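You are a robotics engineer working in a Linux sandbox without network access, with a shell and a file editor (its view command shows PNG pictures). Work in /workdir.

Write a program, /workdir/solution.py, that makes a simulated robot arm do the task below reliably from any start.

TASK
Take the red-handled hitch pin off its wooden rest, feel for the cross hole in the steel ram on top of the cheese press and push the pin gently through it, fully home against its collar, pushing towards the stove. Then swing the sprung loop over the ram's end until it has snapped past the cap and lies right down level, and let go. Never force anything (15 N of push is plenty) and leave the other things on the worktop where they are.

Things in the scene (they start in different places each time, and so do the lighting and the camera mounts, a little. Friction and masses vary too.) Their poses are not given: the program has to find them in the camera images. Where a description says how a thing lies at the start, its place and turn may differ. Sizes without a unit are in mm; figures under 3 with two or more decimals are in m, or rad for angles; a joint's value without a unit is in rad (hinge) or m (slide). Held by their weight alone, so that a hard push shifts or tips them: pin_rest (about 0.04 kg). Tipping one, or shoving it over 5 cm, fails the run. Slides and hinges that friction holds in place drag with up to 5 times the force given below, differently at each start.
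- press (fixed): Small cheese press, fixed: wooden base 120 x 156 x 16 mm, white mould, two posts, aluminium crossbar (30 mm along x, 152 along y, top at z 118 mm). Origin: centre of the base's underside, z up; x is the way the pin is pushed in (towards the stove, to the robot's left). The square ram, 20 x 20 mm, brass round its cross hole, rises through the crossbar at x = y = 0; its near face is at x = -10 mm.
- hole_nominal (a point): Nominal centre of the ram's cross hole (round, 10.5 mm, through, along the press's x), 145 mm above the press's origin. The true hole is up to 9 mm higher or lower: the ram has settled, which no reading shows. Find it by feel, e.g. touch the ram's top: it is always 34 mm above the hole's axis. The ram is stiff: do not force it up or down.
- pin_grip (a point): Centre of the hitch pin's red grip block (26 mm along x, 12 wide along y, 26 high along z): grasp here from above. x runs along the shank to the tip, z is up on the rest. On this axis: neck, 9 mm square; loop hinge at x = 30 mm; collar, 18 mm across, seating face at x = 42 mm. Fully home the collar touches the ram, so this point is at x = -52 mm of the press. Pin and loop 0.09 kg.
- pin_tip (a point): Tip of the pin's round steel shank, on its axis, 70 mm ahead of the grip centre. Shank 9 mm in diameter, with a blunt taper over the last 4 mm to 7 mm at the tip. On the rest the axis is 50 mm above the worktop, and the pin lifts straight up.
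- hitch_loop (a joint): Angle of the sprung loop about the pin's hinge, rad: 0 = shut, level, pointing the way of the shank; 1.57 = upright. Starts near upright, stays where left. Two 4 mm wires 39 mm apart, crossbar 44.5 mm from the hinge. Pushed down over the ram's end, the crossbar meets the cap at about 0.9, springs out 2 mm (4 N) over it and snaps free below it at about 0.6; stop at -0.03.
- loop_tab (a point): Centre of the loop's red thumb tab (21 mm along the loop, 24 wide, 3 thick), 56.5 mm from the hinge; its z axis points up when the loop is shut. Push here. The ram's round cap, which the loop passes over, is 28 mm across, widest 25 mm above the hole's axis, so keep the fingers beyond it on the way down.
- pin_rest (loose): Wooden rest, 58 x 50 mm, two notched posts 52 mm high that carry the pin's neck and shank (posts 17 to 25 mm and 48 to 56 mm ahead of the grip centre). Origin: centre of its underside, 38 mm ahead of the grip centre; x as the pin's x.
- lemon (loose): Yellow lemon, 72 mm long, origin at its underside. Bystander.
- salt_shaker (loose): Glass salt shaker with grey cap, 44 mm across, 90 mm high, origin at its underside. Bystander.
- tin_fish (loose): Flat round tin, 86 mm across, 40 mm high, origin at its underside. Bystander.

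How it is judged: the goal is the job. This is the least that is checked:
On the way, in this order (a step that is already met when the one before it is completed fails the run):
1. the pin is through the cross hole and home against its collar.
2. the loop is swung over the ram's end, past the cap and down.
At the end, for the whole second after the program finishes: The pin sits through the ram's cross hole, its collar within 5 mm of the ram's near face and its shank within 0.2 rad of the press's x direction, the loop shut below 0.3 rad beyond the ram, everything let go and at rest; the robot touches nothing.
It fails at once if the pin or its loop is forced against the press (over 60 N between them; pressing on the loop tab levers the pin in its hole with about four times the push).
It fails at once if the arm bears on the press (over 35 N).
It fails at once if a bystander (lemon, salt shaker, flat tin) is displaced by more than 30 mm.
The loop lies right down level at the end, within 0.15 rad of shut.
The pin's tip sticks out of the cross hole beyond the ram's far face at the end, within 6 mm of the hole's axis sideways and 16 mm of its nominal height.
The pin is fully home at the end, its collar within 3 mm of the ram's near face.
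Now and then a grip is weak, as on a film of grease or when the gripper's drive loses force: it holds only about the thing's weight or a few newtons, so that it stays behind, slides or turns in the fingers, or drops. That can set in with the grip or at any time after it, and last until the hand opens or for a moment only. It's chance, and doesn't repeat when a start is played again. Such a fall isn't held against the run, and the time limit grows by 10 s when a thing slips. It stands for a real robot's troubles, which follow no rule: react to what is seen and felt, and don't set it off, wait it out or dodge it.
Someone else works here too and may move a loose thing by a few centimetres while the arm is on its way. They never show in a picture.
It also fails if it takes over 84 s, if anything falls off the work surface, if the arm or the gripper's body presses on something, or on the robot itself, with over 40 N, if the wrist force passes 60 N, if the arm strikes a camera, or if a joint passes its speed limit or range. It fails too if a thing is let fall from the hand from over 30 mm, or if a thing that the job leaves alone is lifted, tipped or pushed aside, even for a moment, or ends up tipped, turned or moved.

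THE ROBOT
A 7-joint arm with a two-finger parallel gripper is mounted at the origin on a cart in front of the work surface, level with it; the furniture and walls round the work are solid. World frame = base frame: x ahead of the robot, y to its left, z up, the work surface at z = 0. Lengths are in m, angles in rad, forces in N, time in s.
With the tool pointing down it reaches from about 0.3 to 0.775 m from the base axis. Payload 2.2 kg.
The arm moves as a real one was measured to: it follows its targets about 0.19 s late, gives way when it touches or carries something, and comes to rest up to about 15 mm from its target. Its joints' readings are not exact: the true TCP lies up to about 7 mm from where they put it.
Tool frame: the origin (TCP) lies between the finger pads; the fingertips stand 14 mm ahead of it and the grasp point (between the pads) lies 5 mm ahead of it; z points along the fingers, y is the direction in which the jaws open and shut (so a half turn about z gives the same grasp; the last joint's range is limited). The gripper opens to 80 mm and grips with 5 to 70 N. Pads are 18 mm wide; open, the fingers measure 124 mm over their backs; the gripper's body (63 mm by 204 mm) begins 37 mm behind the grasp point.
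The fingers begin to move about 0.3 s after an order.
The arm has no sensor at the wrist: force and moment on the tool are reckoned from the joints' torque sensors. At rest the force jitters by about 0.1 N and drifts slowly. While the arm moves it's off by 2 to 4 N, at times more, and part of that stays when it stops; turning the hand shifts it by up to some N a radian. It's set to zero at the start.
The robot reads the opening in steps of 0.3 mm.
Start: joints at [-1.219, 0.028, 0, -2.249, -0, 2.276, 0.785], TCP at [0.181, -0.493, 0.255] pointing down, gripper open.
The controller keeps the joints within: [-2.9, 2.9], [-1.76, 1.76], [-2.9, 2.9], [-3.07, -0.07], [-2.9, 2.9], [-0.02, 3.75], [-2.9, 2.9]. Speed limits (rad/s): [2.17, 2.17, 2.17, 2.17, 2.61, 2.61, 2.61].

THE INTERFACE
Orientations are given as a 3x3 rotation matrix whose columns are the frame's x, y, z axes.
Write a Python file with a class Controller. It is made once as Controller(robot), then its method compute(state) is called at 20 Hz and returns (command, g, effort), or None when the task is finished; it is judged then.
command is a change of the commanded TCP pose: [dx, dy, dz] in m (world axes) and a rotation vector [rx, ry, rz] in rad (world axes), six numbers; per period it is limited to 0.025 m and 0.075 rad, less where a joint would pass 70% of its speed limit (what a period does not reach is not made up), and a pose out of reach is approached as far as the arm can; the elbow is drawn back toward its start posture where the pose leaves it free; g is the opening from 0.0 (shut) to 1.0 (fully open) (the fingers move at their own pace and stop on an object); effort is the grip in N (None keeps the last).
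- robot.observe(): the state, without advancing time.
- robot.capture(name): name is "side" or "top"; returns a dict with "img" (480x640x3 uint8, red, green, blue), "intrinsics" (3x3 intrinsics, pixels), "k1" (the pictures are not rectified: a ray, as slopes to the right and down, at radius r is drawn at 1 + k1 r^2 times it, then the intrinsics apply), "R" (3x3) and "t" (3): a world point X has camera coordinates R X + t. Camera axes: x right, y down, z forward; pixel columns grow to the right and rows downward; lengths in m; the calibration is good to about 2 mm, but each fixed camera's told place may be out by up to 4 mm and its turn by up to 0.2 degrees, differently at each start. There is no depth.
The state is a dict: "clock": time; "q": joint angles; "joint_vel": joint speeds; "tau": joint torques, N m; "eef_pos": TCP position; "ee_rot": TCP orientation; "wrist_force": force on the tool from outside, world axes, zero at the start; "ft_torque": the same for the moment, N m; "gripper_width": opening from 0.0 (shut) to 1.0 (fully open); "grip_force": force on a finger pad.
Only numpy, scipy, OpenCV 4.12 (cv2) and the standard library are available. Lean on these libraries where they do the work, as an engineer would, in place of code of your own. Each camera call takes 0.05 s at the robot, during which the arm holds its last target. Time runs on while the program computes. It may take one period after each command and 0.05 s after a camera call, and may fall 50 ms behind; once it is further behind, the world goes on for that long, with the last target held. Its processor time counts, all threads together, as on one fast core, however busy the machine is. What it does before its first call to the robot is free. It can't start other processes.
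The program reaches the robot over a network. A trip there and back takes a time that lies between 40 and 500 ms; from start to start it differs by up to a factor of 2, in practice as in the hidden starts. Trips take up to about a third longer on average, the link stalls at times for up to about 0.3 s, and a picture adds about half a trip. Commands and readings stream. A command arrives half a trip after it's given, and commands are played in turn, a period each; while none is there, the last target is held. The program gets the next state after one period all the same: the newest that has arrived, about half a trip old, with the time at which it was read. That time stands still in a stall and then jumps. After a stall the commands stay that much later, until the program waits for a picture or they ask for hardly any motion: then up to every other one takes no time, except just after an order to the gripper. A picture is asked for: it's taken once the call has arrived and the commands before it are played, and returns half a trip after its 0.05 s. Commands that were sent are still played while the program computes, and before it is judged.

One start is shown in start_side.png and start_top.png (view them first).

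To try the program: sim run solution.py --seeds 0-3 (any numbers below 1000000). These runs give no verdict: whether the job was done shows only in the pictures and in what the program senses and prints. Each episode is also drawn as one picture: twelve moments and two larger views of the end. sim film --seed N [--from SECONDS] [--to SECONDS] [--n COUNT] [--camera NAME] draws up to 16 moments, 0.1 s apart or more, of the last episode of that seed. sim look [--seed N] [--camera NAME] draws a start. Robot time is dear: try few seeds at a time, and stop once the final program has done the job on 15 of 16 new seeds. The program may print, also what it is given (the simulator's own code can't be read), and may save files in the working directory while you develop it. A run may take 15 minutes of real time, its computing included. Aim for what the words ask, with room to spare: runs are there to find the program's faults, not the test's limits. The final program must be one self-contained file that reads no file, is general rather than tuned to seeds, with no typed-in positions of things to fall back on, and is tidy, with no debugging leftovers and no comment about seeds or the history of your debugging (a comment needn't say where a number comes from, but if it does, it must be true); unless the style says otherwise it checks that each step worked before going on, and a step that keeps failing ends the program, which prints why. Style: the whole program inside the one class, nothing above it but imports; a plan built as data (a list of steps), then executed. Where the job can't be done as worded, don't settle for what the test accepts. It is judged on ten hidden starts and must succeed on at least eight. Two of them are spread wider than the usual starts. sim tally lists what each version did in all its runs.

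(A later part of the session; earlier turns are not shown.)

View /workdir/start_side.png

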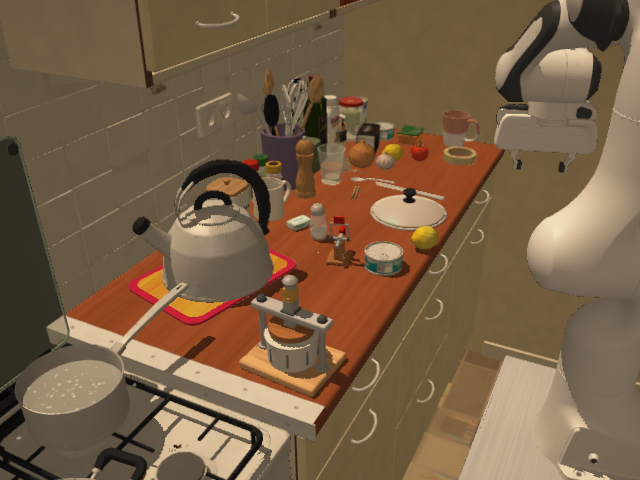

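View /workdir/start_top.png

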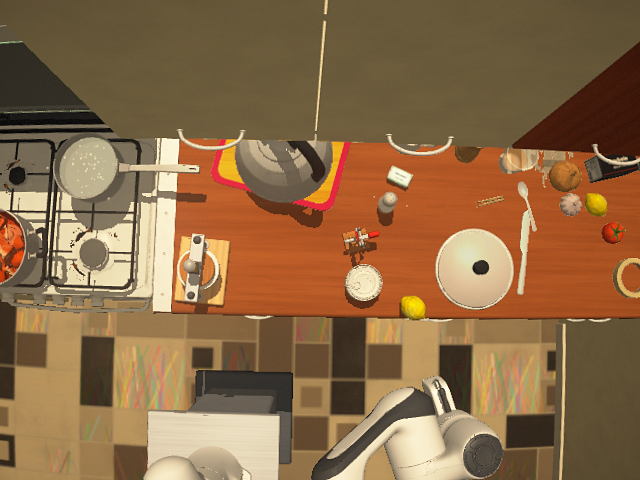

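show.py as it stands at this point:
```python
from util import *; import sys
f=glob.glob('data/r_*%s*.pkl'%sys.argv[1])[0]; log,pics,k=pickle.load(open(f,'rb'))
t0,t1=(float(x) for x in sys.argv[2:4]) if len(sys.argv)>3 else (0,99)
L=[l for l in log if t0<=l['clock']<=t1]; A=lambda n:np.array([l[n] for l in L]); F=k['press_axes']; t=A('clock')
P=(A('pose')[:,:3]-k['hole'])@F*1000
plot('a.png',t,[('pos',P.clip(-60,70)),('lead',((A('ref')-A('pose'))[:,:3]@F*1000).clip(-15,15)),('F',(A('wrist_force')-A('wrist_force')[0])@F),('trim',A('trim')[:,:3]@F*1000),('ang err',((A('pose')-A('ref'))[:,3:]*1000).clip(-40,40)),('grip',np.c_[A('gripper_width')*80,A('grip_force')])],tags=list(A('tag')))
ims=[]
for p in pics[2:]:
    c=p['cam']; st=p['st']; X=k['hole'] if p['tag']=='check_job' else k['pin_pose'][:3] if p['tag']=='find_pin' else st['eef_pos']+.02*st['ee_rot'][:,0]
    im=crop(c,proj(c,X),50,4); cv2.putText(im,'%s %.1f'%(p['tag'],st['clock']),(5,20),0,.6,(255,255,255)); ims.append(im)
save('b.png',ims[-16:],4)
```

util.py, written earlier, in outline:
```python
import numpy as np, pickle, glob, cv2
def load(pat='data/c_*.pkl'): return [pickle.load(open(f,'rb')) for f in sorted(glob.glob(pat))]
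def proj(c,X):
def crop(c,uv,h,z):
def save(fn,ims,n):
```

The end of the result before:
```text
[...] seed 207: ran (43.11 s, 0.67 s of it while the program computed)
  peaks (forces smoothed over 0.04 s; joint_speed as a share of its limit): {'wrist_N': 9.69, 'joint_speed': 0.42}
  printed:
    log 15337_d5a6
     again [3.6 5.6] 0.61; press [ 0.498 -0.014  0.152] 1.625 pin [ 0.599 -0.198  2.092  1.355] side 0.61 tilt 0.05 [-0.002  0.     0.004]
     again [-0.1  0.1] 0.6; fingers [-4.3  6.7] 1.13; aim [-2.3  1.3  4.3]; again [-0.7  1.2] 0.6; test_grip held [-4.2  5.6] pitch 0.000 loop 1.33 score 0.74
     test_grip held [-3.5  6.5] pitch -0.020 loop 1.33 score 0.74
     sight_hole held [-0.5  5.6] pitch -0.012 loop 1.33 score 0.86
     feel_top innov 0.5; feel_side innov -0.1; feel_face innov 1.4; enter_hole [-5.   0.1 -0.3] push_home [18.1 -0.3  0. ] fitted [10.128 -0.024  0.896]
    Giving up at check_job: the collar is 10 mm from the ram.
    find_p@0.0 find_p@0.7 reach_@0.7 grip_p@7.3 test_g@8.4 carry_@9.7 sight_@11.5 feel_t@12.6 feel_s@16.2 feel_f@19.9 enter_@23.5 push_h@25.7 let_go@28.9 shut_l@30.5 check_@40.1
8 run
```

```bash
cd /workdir; python3 show.py d5a6 25 42; cp a.png c.png; cp b.png d.png; python3 show.py 5301 26 42; cp a.png e.png;  python3 show.py 6c8f 19 26; python3 -c "
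import cv2,numpy as np
a,c,e=cv2.imread('a.png'),cv2.imread('c.png'),cv2.imread('e.png'); cv2.imwrite('a.png',np.vstack([c[:690],e[:690],a[:690]]))"; sim film --seed 207 --from 28.5 --to 40 --n 16 --camera side; sim tally | tail -2
```

View /workdir/a.png

View /workdir/d.png

```text
picture: /workdir/pics/part_0_207.png
version 6, dev.py: 8 runs, on seeds 200-207; peak wrist force 12 N, highest fall 5 mm, largest shift of a thing to be left alone 9 mm
The program as it stands hasn't run.
```

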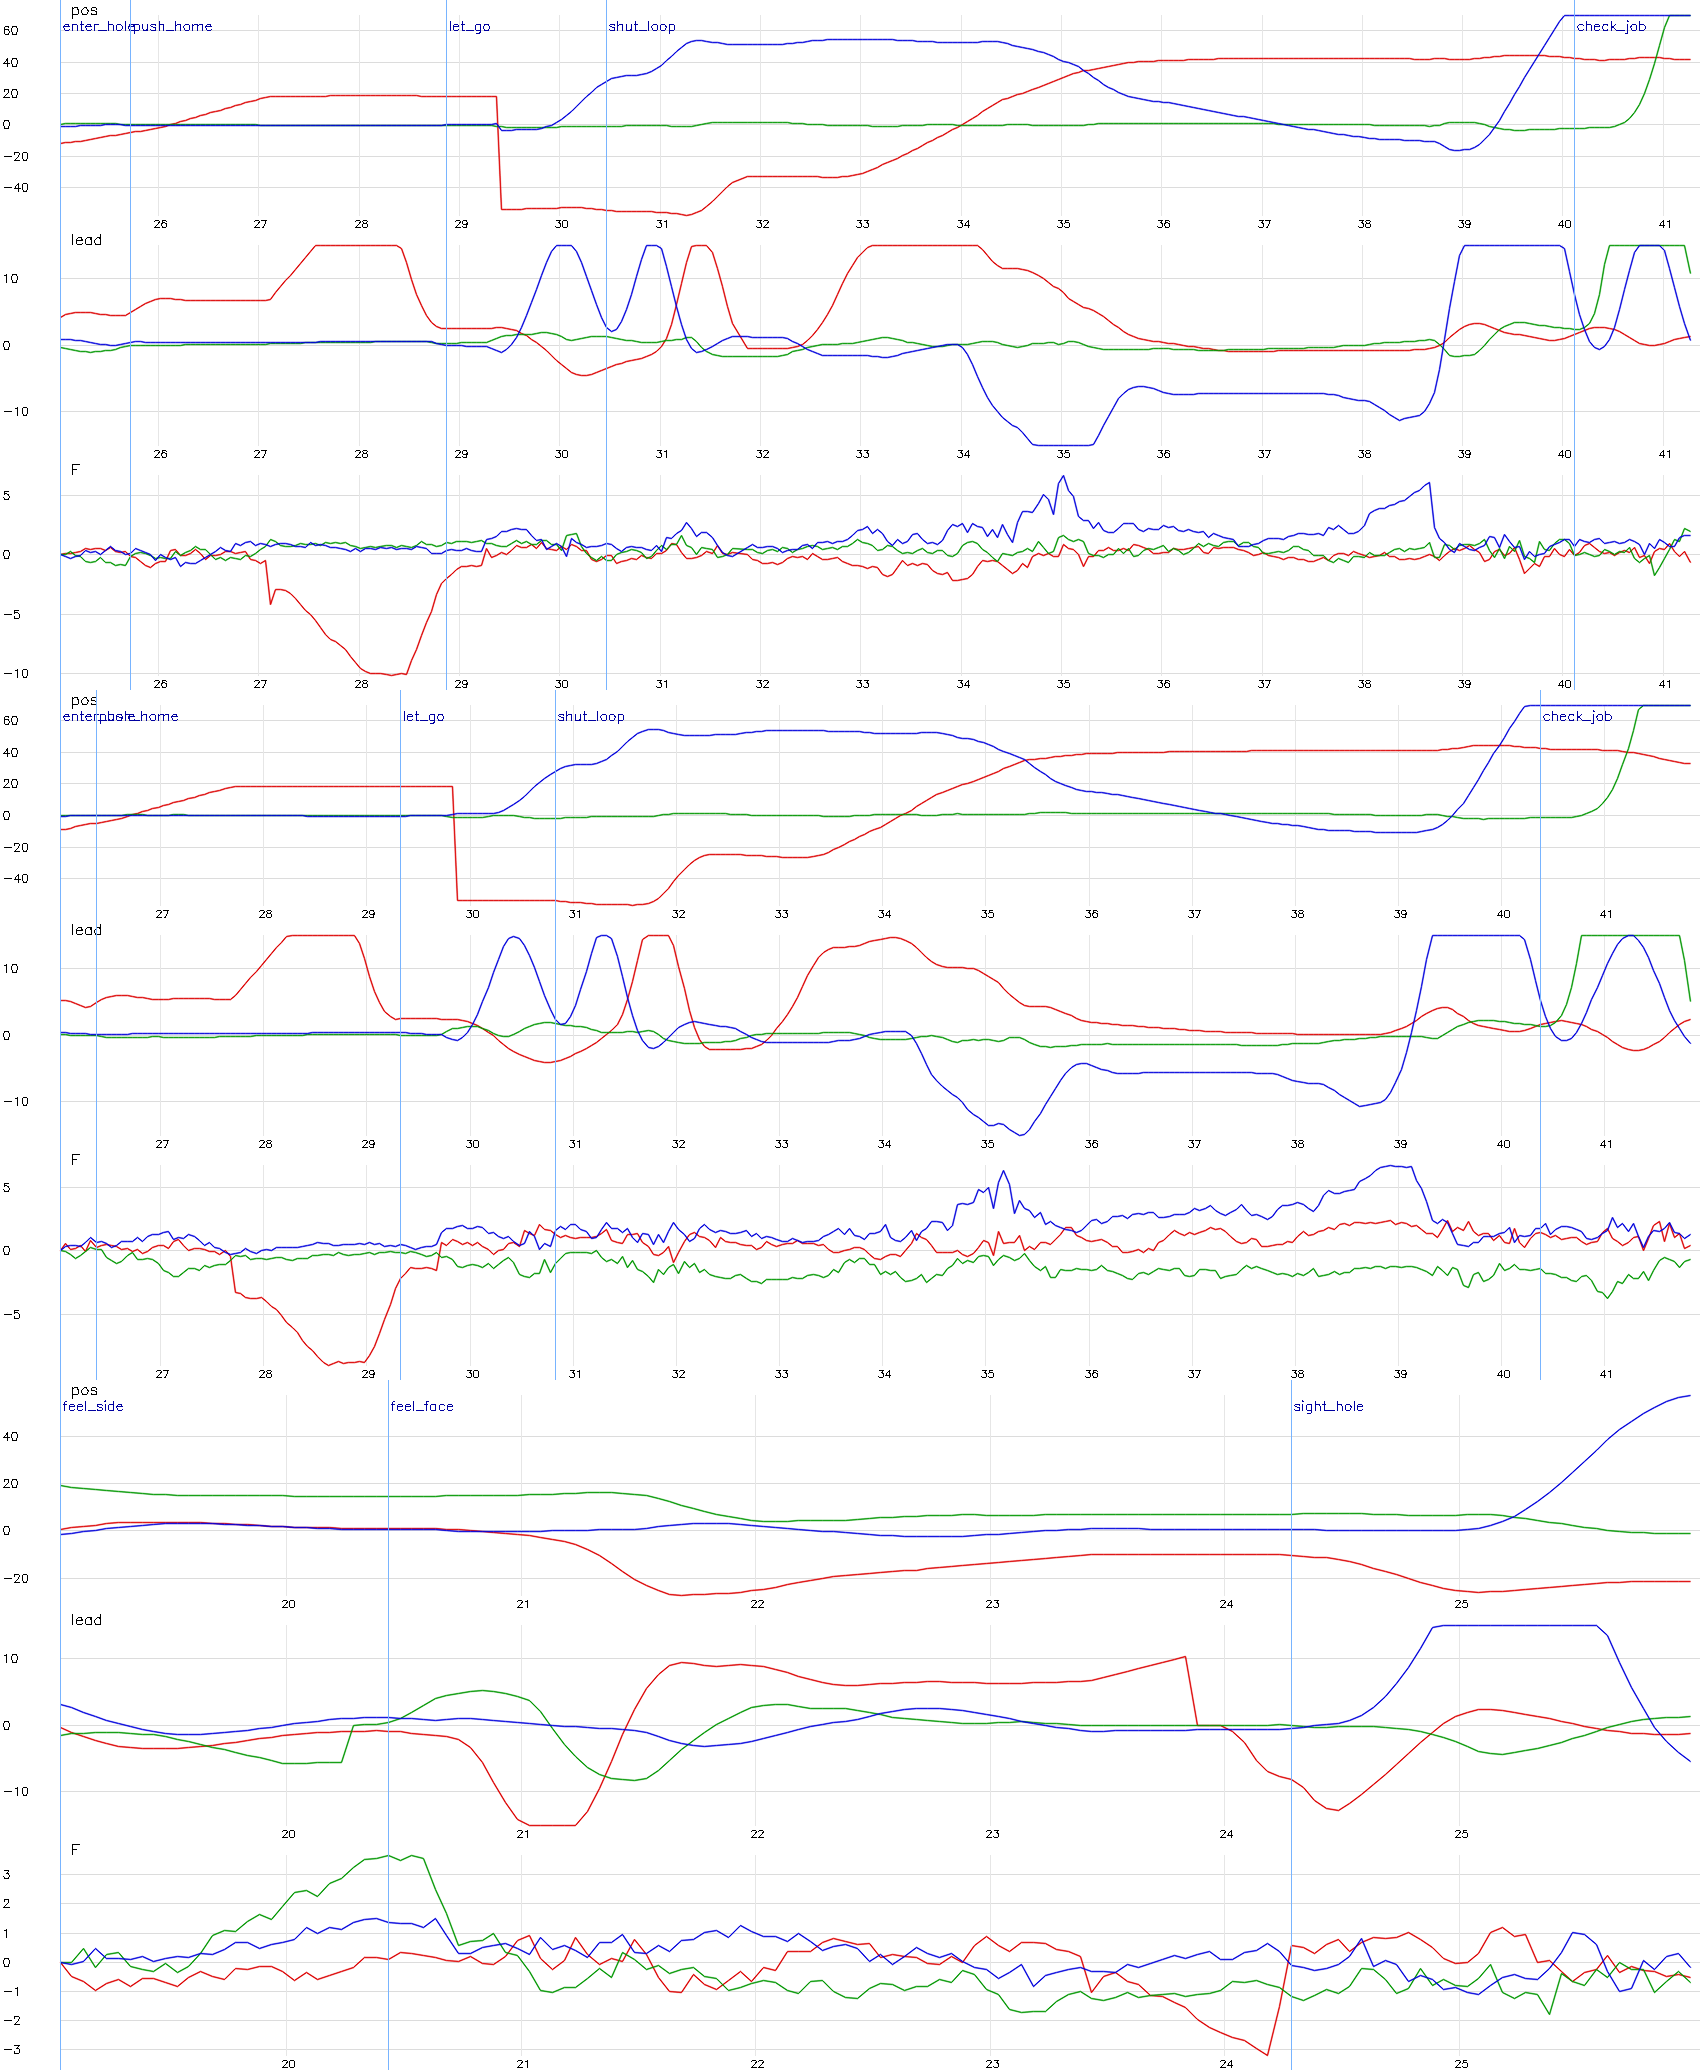

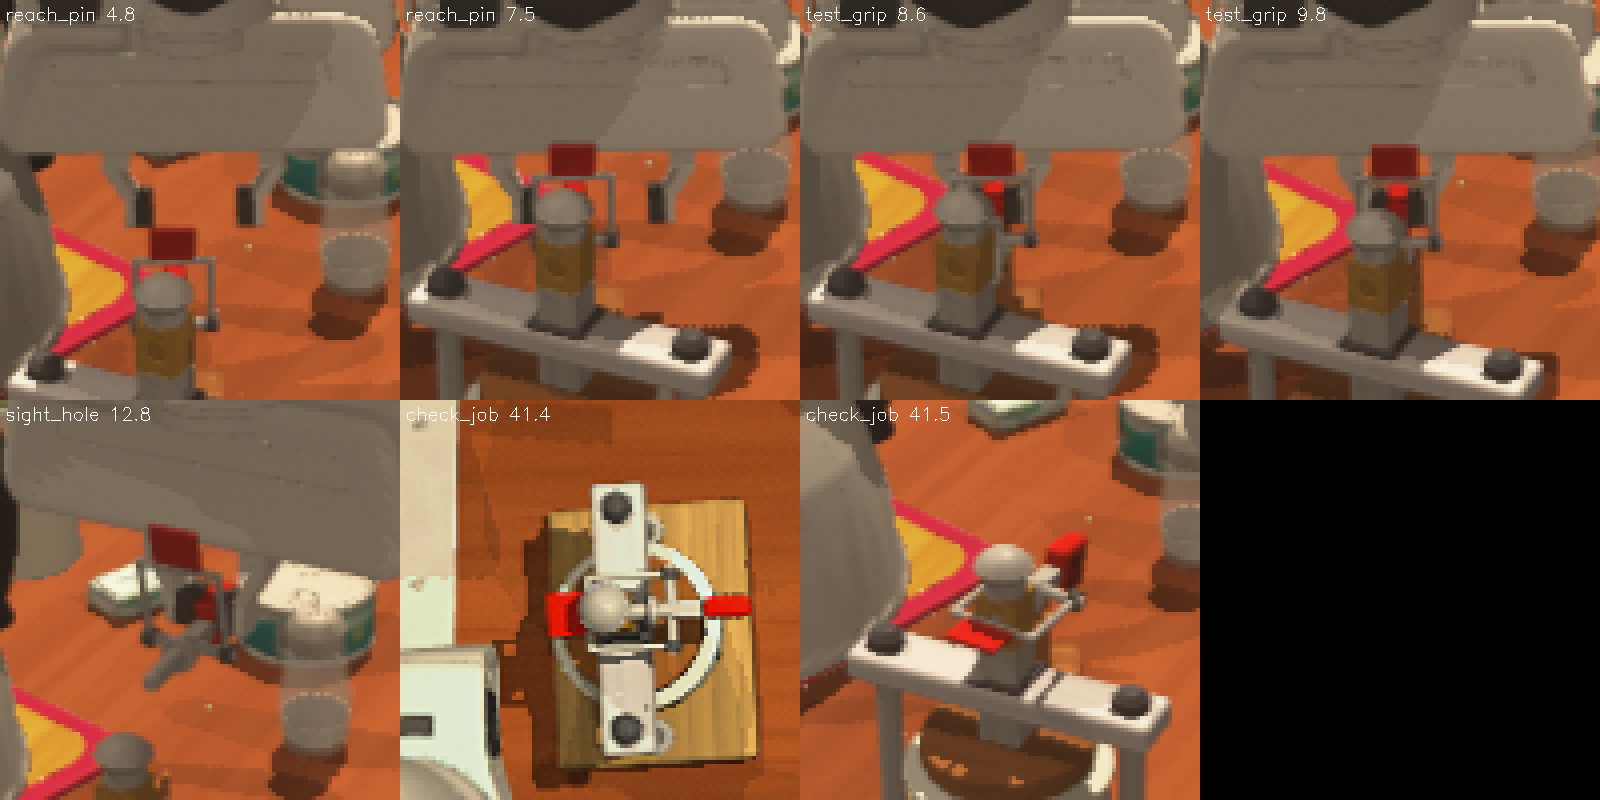

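```bash
cd /workdir; cat > t12.py <<'E'
from util import *; import sys
np.set_printoptions(suppress=True,precision=1,linewidth=160)
ims=[]
for n in sys.argv[1:]:
    log,pics,k=pickle.load(open(glob.glob('data/r_*%s.pkl'%n)[0],'rb'))
    a,b=pics[0]['cam'],[p for p in pics if p['name']=='top'][-1]['cam']; u=proj(a,k['pin_pose'][:3])
    ims+=[crop(a,u,70,3),crop(b,u,70,3),(crop(a,u,70,3)//2+crop(b,u,70,3)//2)]
    L=[l for l in log if l['tag']=='shut_loop']; P=np.array([(l['pose'][:3]-k['hole'])@k['press_axes'] for l in L])*1000; print(n,'lowest',P[P[:,2].argmin()])
    if n in('6c8f','d5a6'):
      L=[l for l in log if 4.7<l['clock']<10.5]
      for l in L[::5]: print('  ',round(l['clock'],1),l['tag'],(l['ref'][:3]-k['pin_pose'][:3])*1000,(l['pose'][:3]-k['pin_pose'][:3])*1000,l['wrist_force']-L[0]['wrist_force'])
save('a.png',ims[:12],3)
E
python3 t12.py 6c8f d5a6 5301 795e 5805 f264 71c2 d1e5
```

View /workdir/a.png

```text
6c8f lowest [40.4  0.4 -9.9]
   4.9 reach_pin [-10.3  -8.9  55.5] [-11.1  -7.9  56.6] [0. 0. 0.]
   5.1 reach_pin [-5.2 -7.1 51.1] [-12.   -8.2  55.6] [ 0.1  0.1 -0.4]
   5.4 reach_pin [ 2.  -4.6 42. ] [-9.1 -7.6 53.6] [-0.8  0.1  0.3]
   5.6 reach_pin [ 2.9 -4.3 31.1] [-1.4 -4.1 45.1] [ 0.1  1.3 -0.1]
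   5.9 reach_pin [ 2.9 -4.3 19.1] [ 1.6 -3.8 32.1] [-1.  -0.2 -0. ]
   6.1 reach_pin [ 2.9 -4.3 11.2] [ 0.2 -6.8 21.7] [-2.5 -0.7  2. ]
   6.4 reach_pin [ 2.2 -4.5  9.5] [-1.2 -9.1 14.9] [-4.4 -0.7  3.3]
   6.6 reach_pin [-0.  -5.3  9.5] [-1.2 -9.7 13.5] [-4.4 -0.9  3.5]
   6.9 reach_pin [-0.7 -5.6  9.5] [-1.2 -9.5 12.4] [-1.9 -0.3  1. ]
   7.1 reach_pin [-0.7 -5.6  9.5] [-1.6 -8.8 11.5] [-5.9 -0.9  4.1]
   7.4 reach_pin [-0.7 -5.6  9.5] [-2.  -8.5 10.9] [-7.  -1.4  4.8]
   7.6 reach_pin [-0.7 -5.6  9.5] [-2.1 -8.3 10.6] [-8.6 -1.9  5.7]
   8.0 grip_pin [-0.7 -5.6  9.5] [-2.1 -8.2 10.3] [-9.2 -2.5  6.5]
   8.2 grip_pin [-0.7 -5.6  9.5] [-2.2 -8.2 10.2] [-8.8 -2.5  6.1]
   8.5 grip_pin [-0.7 -5.6  9.5] [-2.3 -8.2 10.1] [-8.9 -2.8  6.4]
   8.7 grip_pin [-0.7 -5.6  9.5] [-2.3 -8.2  9.9] [-9.2 -2.9  7.5]
   9.1 test_grip [-29.7  60.3   8.3] [-30.5  58.    6. ] [-9.6 -3.2  7.2]
   9.3 test_grip [-29.7  60.3  14.7] [-30.5  57.9   6.2] [-7.4 -4.1  1.5]
   9.6 test_grip [-29.7  60.3  17.5] [-30.5  58.8   7.3] [-7.1 -4.2 -0.3]
   9.8 test_grip [-29.7  60.3  17.5] [-30.3  61.   11.9] [-6.7 -4.3 -1.9]
   10.2 carry_pin [-30.4  60.3  20.7] [-29.6  62.   15.8] [-5.7 -3.4 -2.6]
   10.5 carry_pin [-35.5  60.3  46.3] [-28.5  63.   18.1] [-3.5 -1.1 -3.2]
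d5a6 lowest [ 41.7   1.8 -16.3]
   4.7 reach_pin [-9.8 -8.6 55.8] [-9.5 -9.3 56.8] [0. 0. 0.]
   5.1 reach_pin [-6.3 -7.2 51.7] [-10.4  -7.4  55.8] [-0.4 -0.4 -0.5]
   5.3 reach_pin [-0.2 -4.9 42.1] [-9.8 -8.  53.5] [-0.3 -0.6  0.3]
   5.6 reach_pin [ 1.  -4.4 30.4] [-3.7 -4.8 45.4] [-1.1 -1.1  0.4]
   5.8 reach_pin [ 1.  -4.4 18. ] [-0.5 -3.8 31.8] [-0.2 -0.1 -0. ]
   6.1 reach_pin [-3.4 -4.5 10. ] [-1.  -6.6 24.5] [-5.5  0.5  5.9]
   6.3 reach_pin [-6.3 -4.4  8.3] [-4.5 -8.1 17.9] [-2.5 -1.   0.9]
   6.6 reach_pin [-6.3 -4.4  8.3] [-8.5 -6.3 10.2] [-2.1 -0.5  1.6]
   6.8 reach_pin [-6.3 -4.4  8.3] [-9.  -6.3  8.8] [-5.5 -0.3  3. ]
   7.1 reach_pin [-6.3 -4.4  8.3] [-8.9 -6.1  8.7] [-6.7 -0.7  3.5]
   7.3 grip_pin [-6.3 -4.4  8.3] [-8.9 -6.   8.6] [-7.8 -1.4  3.6]
   7.7 grip_pin [-6.3 -4.4  8.3] [-9.  -5.9  8.8] [-8.5 -1.7  3.7]
   8.0 grip_pin [-6.3 -4.4  8.3] [-9.  -6.   8.7] [-8.7 -1.9  4.1]
   8.2 grip_pin [-6.3 -4.4  8.3] [-8.9 -6.1  8.7] [-8.9 -1.6  4.5]
   8.4 test_grip [-42.2  58.    4.5] [-44.4  56.5   5. ] [-9.1 -1.6  4.6]
   8.8 test_grip [-42.2  58.    8.3] [-44.5  56.5   5.4] [-8.2 -1.9  2.6]
   9.1 test_grip [-42.2  58.   14.5] [-44.6  56.8   6. ] [-9.3 -2.2  0.9]
   9.3 test_grip [-42.2  58.   16.3] [-44.2  57.3   7.2] [-7.5 -2.6 -0.8]
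   9.6 test_grip [-42.2  58.   16.3] [-42.   57.5  11.9] [-5.9 -2.   0.1]
   9.9 carry_pin [-42.5  58.   22.5] [-38.4  60.3  18.3] [-3.4 -1.5  1.4]
   10.2 carry_pin [-46.3  58.   51.3] [-35.7  62.8  21.9] [ 0.   0.4 -2.1]
   10.4 carry_pin [-57.2  58.   90.1] [-34.4  59.5  40.1] [-1.5  0.1 -2.4]
5301 lowest [ 41.    0.2 -10.7]
795e lowest [40.3  0.9 -5.5]
5805 lowest [39.9  0.7 -6.8]
f264 lowest [41.9  1.2 -6.9]
71c2 lowest [43.   0.4 -8.9]
d1e5 lowest [39.3  0.5 -4.1]
```

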